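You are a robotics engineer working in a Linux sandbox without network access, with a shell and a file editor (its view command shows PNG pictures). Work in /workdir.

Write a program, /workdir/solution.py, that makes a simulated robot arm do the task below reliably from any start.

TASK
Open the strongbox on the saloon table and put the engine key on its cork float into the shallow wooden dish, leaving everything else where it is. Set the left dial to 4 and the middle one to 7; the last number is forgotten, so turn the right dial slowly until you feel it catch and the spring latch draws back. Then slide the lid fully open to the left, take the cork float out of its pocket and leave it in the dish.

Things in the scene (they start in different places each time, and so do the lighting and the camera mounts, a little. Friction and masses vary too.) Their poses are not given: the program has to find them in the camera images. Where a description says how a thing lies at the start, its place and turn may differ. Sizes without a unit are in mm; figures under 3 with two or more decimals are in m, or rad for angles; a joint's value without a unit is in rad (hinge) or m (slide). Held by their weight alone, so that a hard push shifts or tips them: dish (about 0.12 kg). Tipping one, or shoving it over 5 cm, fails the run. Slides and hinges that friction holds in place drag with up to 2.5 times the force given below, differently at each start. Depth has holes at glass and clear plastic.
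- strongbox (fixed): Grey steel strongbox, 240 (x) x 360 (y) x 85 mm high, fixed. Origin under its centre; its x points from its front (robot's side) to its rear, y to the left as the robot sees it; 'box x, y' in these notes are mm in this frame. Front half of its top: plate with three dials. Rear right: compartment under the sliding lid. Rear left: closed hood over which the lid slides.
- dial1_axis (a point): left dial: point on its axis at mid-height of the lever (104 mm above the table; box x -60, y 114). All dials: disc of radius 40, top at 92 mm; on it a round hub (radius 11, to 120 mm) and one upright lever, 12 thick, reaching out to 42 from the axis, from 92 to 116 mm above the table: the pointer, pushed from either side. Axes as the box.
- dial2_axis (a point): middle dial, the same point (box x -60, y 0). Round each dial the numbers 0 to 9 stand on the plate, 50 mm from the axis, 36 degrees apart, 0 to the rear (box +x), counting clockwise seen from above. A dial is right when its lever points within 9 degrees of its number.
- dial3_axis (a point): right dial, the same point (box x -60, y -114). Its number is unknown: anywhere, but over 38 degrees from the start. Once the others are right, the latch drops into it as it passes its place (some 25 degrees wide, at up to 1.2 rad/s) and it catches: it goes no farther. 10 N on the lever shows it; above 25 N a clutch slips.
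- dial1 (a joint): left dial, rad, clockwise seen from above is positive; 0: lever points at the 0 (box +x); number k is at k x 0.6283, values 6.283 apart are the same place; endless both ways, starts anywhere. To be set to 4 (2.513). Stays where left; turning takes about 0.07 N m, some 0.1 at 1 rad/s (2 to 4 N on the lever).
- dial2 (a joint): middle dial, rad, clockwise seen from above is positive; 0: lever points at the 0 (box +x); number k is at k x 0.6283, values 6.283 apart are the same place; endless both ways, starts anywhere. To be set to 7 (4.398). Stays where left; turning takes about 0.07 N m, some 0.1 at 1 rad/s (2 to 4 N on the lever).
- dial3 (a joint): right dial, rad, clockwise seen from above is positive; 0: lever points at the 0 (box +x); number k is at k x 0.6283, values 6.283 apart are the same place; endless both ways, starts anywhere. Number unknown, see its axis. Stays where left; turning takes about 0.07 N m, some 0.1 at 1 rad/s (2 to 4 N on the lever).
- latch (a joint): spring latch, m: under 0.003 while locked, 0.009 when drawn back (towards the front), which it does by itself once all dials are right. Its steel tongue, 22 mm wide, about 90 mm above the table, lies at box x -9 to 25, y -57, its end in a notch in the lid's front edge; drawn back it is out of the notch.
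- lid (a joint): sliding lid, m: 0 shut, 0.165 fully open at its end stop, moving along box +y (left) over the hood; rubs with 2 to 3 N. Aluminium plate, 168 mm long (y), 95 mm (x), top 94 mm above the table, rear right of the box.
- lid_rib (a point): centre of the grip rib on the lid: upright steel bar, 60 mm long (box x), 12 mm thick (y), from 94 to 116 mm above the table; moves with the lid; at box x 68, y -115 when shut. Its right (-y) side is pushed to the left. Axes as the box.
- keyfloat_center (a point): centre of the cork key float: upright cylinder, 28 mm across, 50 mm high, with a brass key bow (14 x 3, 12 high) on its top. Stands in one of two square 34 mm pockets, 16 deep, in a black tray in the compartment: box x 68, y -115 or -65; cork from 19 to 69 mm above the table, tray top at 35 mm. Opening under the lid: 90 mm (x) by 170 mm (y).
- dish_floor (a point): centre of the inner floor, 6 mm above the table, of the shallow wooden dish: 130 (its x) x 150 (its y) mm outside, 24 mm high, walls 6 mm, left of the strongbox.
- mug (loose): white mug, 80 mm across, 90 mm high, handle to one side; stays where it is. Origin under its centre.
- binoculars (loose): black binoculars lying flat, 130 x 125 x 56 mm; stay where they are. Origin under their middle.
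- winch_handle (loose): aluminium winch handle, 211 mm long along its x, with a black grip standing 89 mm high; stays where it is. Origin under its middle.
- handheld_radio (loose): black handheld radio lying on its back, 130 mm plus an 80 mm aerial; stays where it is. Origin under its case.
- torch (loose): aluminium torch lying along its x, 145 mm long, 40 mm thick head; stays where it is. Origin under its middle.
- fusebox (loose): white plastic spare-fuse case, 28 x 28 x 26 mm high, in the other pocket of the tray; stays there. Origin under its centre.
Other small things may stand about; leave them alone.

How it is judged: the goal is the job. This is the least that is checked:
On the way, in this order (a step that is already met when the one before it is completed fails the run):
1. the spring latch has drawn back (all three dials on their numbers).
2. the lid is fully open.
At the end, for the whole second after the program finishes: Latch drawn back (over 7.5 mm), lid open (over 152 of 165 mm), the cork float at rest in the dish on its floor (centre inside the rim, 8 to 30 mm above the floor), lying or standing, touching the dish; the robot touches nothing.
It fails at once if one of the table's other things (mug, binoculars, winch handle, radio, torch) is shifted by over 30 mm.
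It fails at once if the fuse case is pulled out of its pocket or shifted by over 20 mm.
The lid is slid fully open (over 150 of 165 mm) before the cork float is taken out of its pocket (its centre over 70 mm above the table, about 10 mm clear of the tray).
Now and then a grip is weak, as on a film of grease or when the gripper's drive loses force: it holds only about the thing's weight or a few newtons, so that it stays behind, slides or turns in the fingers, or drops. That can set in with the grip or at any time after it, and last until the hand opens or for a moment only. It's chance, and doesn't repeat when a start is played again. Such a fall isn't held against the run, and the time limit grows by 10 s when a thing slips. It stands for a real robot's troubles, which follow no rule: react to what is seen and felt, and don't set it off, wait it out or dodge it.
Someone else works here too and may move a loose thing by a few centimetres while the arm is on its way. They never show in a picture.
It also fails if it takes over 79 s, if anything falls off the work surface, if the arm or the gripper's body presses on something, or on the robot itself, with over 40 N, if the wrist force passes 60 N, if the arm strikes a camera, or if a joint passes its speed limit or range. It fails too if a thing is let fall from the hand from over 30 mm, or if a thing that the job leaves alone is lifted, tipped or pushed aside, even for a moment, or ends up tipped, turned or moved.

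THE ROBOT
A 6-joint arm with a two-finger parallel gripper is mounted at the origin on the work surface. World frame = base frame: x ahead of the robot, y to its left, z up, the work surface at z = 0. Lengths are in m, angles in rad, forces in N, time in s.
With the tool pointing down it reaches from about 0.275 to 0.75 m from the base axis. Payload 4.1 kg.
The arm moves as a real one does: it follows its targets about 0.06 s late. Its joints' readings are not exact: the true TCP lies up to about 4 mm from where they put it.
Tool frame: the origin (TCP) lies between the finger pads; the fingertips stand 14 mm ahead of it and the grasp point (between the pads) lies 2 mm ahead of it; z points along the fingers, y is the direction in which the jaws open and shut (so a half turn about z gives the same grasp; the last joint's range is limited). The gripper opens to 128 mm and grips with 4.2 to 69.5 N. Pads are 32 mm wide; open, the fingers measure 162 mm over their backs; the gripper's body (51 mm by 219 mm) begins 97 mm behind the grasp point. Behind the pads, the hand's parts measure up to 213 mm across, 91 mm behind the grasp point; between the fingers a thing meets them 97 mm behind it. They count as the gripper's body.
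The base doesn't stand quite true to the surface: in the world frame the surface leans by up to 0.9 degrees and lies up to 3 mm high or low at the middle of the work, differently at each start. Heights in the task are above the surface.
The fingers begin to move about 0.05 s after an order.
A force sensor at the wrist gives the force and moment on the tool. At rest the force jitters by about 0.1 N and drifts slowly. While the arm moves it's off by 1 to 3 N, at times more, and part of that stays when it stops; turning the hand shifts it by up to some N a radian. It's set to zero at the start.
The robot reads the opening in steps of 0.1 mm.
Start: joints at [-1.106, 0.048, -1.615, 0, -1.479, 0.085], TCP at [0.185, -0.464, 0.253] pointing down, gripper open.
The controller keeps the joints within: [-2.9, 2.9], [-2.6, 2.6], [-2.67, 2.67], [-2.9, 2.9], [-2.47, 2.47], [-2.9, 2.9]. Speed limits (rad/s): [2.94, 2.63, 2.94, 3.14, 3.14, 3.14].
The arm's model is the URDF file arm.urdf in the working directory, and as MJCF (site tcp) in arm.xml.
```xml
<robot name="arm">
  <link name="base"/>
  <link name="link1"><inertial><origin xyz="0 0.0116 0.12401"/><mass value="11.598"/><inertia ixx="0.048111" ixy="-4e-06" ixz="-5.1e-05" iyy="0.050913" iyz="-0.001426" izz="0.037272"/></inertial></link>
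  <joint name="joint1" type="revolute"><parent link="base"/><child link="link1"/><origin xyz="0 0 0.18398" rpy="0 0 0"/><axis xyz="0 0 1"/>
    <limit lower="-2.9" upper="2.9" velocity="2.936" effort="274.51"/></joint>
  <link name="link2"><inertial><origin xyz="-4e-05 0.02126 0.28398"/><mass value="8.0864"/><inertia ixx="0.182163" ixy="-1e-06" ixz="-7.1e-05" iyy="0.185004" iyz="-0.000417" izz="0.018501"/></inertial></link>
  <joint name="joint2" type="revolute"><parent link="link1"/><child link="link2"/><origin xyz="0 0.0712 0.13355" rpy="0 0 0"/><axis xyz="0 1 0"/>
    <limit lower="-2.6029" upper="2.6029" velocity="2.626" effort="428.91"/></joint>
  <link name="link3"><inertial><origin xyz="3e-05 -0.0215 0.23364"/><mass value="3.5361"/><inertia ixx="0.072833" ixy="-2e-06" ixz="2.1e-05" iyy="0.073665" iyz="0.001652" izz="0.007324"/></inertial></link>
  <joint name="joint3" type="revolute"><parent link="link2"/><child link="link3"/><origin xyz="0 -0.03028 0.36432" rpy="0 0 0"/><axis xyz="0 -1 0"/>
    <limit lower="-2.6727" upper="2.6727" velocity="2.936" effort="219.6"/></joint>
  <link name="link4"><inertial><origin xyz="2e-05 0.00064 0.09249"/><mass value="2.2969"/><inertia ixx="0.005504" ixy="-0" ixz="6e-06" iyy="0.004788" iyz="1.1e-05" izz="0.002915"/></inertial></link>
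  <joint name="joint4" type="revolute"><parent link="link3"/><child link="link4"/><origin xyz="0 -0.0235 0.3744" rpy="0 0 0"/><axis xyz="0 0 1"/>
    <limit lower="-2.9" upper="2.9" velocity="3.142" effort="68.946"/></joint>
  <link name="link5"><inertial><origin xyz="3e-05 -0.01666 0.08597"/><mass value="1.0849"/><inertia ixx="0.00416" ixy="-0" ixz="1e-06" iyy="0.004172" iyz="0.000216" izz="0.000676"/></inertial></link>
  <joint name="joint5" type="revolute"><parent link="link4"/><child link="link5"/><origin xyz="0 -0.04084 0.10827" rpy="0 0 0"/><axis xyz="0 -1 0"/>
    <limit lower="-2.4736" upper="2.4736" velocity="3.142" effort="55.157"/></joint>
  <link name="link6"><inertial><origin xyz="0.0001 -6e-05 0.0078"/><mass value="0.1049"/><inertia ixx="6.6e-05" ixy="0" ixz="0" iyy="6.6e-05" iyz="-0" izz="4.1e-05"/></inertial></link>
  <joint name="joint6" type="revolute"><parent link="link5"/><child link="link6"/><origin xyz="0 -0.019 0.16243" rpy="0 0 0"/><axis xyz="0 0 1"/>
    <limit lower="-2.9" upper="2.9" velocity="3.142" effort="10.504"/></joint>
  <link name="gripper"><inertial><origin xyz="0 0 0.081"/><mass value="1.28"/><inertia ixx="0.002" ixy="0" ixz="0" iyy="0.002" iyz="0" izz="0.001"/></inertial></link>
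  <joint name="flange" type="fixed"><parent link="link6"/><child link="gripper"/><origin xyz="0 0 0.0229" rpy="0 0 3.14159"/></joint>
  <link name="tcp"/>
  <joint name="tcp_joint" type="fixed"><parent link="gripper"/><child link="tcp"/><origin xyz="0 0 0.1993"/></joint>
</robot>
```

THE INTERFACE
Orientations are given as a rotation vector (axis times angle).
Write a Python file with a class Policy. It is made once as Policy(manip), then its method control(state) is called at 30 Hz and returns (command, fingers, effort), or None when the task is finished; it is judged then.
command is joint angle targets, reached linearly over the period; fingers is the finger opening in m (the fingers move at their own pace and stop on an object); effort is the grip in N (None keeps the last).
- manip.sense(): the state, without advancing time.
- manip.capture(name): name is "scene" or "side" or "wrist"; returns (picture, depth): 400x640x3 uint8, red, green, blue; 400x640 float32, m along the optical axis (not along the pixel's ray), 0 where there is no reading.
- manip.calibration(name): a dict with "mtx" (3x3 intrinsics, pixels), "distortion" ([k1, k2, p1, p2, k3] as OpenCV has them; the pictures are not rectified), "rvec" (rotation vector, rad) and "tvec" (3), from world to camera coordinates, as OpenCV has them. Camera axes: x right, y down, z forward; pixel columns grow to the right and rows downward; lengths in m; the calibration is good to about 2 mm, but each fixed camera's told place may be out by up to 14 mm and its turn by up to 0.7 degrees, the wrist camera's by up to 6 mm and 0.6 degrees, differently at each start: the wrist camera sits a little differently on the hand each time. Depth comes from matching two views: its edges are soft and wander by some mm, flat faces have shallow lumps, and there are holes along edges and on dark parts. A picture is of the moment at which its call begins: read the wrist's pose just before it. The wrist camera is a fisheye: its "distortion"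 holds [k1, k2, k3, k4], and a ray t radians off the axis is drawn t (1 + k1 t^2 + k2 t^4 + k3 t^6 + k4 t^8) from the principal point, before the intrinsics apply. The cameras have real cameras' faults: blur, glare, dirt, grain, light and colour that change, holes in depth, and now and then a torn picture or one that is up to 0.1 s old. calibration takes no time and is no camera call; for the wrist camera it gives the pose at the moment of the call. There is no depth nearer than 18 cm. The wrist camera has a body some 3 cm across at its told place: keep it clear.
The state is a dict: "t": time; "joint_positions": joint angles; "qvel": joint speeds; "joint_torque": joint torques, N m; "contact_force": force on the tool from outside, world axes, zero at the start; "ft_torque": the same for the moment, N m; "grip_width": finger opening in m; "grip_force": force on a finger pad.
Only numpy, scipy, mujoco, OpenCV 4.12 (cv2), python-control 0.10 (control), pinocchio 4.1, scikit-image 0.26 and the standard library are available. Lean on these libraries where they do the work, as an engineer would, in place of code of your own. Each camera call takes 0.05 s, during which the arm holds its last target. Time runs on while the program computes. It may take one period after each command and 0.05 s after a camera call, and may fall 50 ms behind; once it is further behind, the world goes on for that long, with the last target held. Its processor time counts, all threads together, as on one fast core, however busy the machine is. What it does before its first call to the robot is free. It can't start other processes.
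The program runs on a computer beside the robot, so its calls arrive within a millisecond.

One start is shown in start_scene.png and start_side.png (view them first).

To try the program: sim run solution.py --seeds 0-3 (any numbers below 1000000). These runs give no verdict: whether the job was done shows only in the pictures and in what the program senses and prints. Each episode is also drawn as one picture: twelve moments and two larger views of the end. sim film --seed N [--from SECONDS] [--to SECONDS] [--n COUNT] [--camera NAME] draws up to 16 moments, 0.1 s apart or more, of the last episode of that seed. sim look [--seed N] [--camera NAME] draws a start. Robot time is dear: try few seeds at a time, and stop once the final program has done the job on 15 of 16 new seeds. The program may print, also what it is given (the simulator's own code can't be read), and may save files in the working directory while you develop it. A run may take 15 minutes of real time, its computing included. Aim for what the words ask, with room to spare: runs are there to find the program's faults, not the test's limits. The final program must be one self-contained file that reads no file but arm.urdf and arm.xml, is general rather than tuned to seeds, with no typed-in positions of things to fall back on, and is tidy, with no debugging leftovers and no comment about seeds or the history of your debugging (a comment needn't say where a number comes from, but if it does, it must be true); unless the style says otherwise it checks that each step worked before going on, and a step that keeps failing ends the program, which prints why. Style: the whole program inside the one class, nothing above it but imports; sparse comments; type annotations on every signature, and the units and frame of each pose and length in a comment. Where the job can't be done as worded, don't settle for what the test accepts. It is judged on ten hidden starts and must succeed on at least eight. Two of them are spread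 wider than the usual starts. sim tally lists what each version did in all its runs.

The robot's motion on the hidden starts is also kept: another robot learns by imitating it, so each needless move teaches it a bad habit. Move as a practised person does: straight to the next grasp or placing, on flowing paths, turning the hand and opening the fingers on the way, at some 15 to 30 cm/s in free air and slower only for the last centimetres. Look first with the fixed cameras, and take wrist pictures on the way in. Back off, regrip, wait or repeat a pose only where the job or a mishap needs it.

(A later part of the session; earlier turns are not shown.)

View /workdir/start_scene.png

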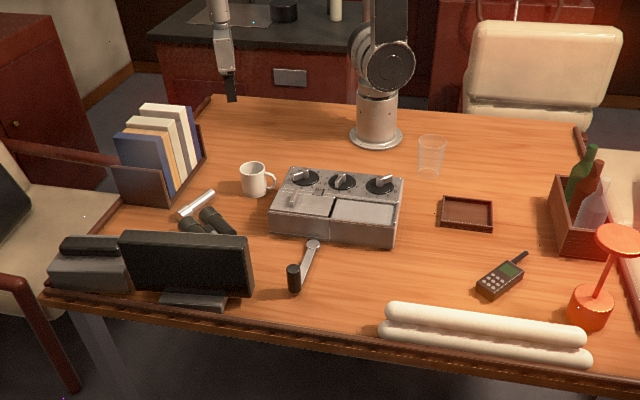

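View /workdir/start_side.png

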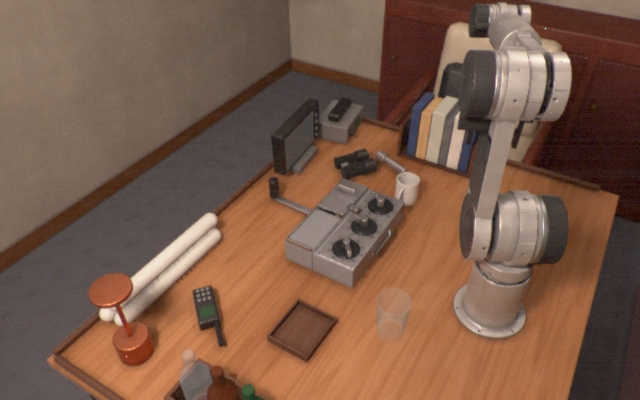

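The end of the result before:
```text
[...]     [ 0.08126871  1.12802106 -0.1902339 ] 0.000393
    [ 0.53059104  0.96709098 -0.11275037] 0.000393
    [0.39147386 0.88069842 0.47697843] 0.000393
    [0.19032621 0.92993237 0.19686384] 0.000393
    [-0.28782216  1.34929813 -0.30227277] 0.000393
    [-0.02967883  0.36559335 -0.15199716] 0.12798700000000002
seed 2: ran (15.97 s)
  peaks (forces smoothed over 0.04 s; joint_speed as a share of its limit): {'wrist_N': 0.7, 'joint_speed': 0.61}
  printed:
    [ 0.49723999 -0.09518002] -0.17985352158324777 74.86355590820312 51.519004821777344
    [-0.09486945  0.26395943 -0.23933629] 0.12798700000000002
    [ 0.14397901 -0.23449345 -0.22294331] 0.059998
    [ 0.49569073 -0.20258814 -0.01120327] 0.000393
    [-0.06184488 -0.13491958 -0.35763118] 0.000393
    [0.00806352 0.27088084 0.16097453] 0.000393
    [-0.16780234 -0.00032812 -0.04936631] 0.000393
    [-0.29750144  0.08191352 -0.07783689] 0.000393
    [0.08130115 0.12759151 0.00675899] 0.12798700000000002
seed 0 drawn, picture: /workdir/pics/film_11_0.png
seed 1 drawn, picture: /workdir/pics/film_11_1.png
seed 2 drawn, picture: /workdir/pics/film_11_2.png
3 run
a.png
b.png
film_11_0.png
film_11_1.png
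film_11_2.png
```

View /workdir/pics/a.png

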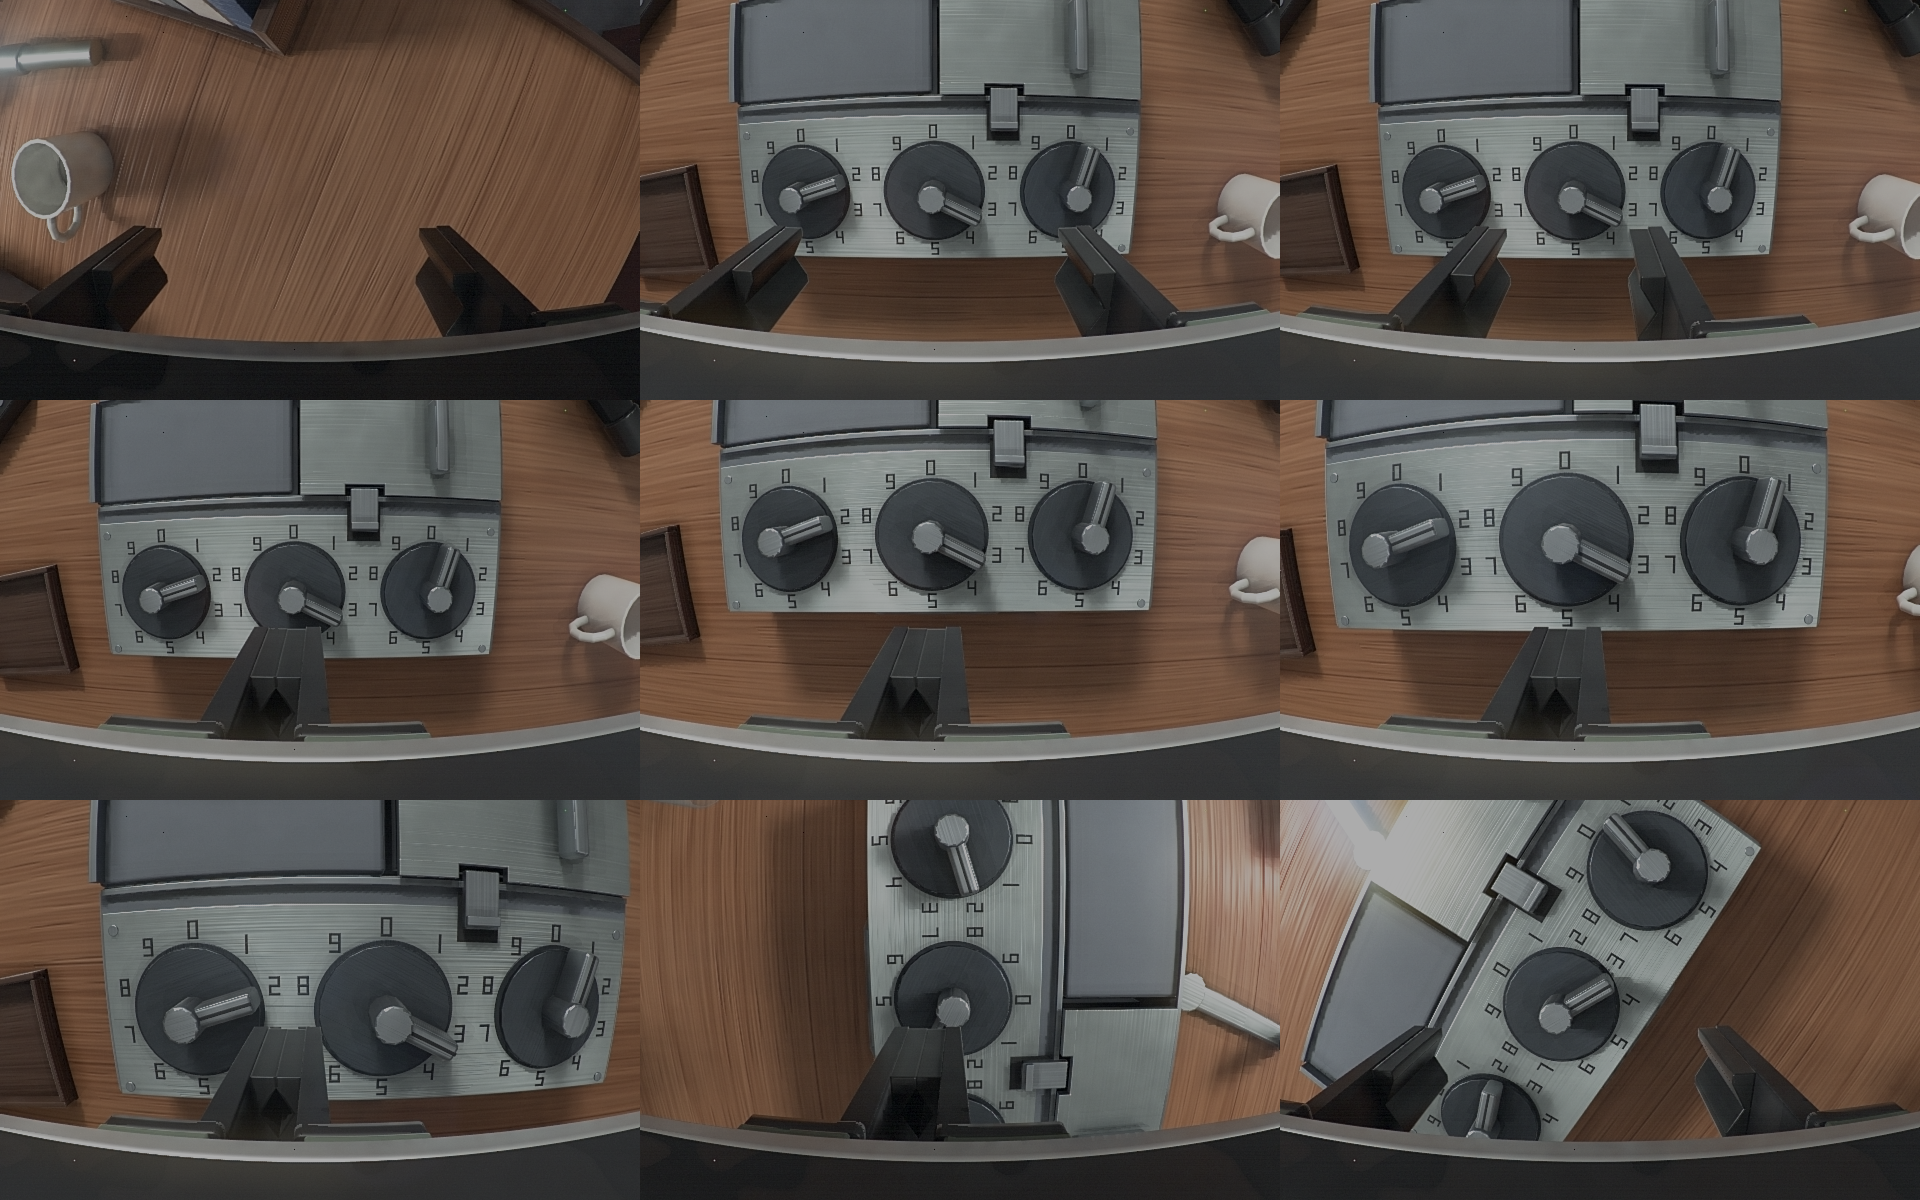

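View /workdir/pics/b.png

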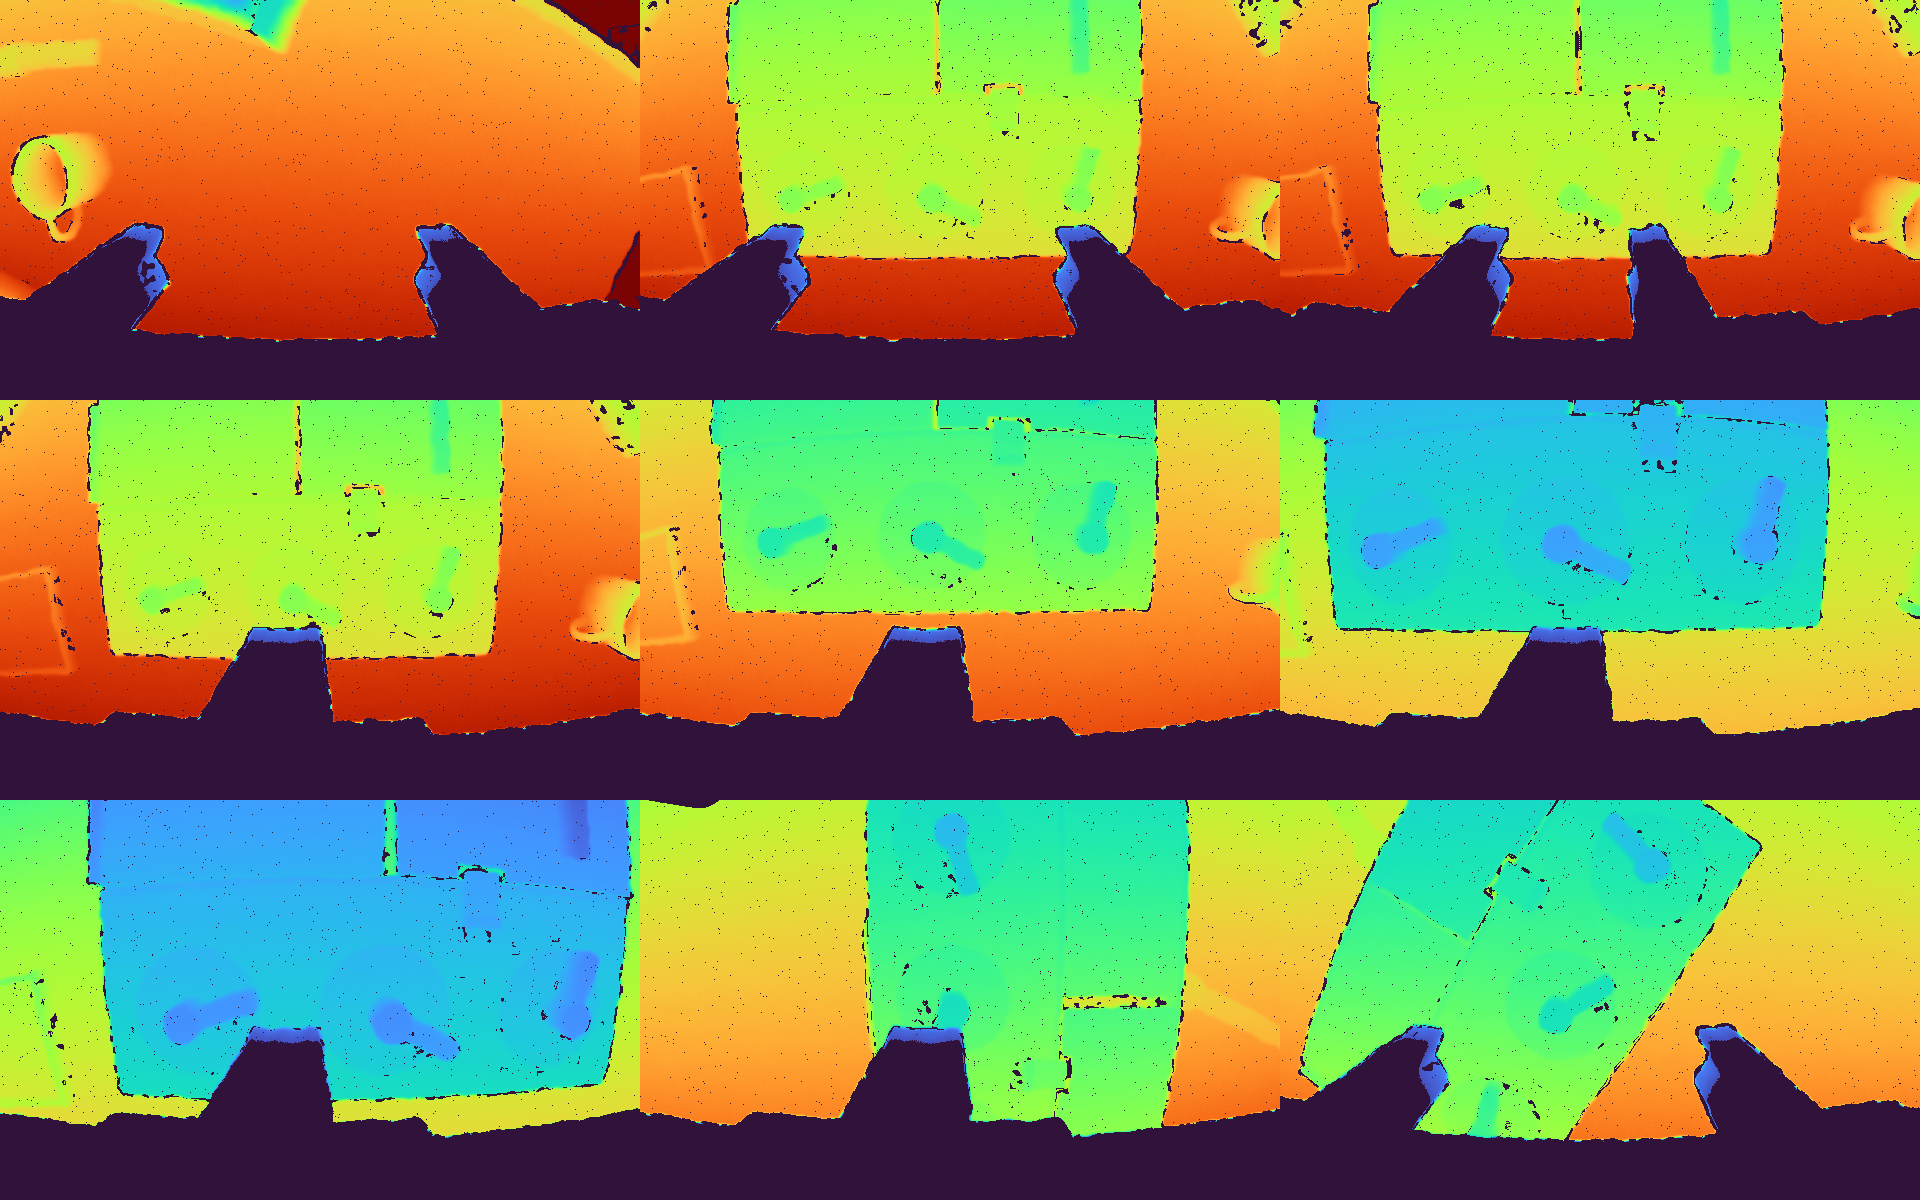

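```bash
cd /workdir; cat > dev/u.py <<'E'
import numpy as np,pickle,cv2,mujoco
M=mujoco.MjModel.from_xml_path('arm.xml');D=mujoco.MjData(M)
def fk(q):
    D.qpos[:]=q;mujoco.mj_kinematics(M,D);return D.site_xpos[0].copy(),D.site_xmat[0].reshape(3,3).copy()
def rays(c):
    u,v=np.meshgrid(np.arange(640.),np.arange(400.));p=np.stack([u,v],-1).reshape(-1,1,2)
    r=(cv2.fisheye.undistortPoints if len(c['distortion'])==4 else cv2.undistortPoints)(p,c['mtx'],c['distortion']).reshape(400,640,2)
    return np.dstack([r,np.ones((400,640))])
def cloud(c,dep):
    return (rays(c)*dep[...,None]-c['tvec'])@cv2.Rodrigues(c['rvec'])[0]
def col(a,lo,hi): return cv2.applyColorMap(np.clip((np.nan_to_num(a,nan=lo)-lo)/(hi-lo)*255,0,255).astype(np.uint8),cv2.COLORMAP_TURBO)
np.set_printoptions(precision=2,suppress=True,linewidth=170)
E
cat > dev/v3.py <<'E'
from u import *
import glob
T=[]
for i in range(8):
    d=pickle.load(open(f'data/s{i}.pkl','rb'));p,R=fk(d['st']['joint_positions'])
    for c,im,dep in d['wrist']:
        P=(cloud(c,dep)-p)@R*1000;ok=(dep>0)&(dep<.24)
        out=[]
        for s in(-1,1):
            Q=P[ok&(P[...,1]*s>0)&(P[...,0]>5)]
            Q2=Q[(abs(Q[:,1]-np.median(Q[:,1]))<4)&(Q[:,2]<8)]
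            out+=[np.median(Q2[:,0]),*np.percentile(Q[:,1],[3,97]),np.percentile(Q[:,2],97)]
        print(i,np.array(out))
    T.append(np.hstack([cv2.resize(x[210:310,a:a+110],None,fx=4,fy=4,interpolation=0) for x in ((255*(im[...,::-1]/255)**.6).astype(np.uint8),col(dep,.17,.23)) for a in(80,395)]))
cv2.imwrite('pics/a.png',np.vstack(T[:4]))
T=[]
for f in ['1194620','1054618','1353522']:
    L,o,a=pickle.load(open(f'data/l_{f}.pkl','rb'));W=[l for l in L if l[0]=='wrist'];S=[l for l in L if l[0]=='scene']
    n,c,im,dep,st=W[4]
    T.append(np.hstack([cv2.resize(x[210:330,220:360],None,fx=4,fy=4,interpolation=0) for x in ((255*(im[...,::-1]/255)**.6).astype(np.uint8),col(dep,.17,.23))]+[cv2.resize(S[1][2][50:170,280:420,::-1],None,fx=4,fy=4)]))
cv2.imwrite('pics/b.png',np.vstack(T))
E
python3 dev/v3.py
```

View /workdir/pics/a.png

View /workdir/pics/b.png

View /workdir/pics/film_11_1.png

```text
0 [ 10.69 -82.72 -38.65  75.08  11.29  64.89  83.39  19.47]
0 [ 10.63 -82.65 -62.56  19.51  11.21  64.82  83.2   17.06]
1 [ 11.07 -88.66 -40.37  80.63  11.77  59.25  77.51  19.44]
1 [ 11.23 -88.45 -39.11  80.45  12.11  59.36  77.84  19.96]
2 [ 10.33 -81.46 -35.07  78.55   9.87  64.41  81.96  16.33]
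2 [ 10.14 -83.17 -33.84  78.42   9.93  64.65  81.33  18.34]
3 [ 14.15 -89.56 -64.42  23.03  13.9   63.36  85.17  21.78]
3 [ 13.96 -85.82 -63.87  23.7   14.15  63.43  87.23  20.43]
4 [ 14.19 -88.54 -64.19  28.77  15.11  63.34  84.66  26.63]
4 [ 14.5  -89.01 -64.44  24.94  15.    63.2   86.35  32.32]
5 [ 13.09 -91.08 -62.6   33.5   18.11  64.84  88.82  28.94]
5 [ 18.8  -89.99 -62.43  28.16  18.1   64.76  90.4   31.66]
6 [ 13.67 -83.7  -61.8   17.51  14.07  65.37  89.49  22.73]
6 [ 13.58 -83.66 -61.77  20.43  14.16  65.28  87.75  25.7 ]
7 [ 13.29 -88.15 -64.95  21.29  13.91  62.28  81.82  25.63]
7 [ 13.61 -90.66 -65.65  23.01  14.08  62.22  84.18  21.8 ]
```

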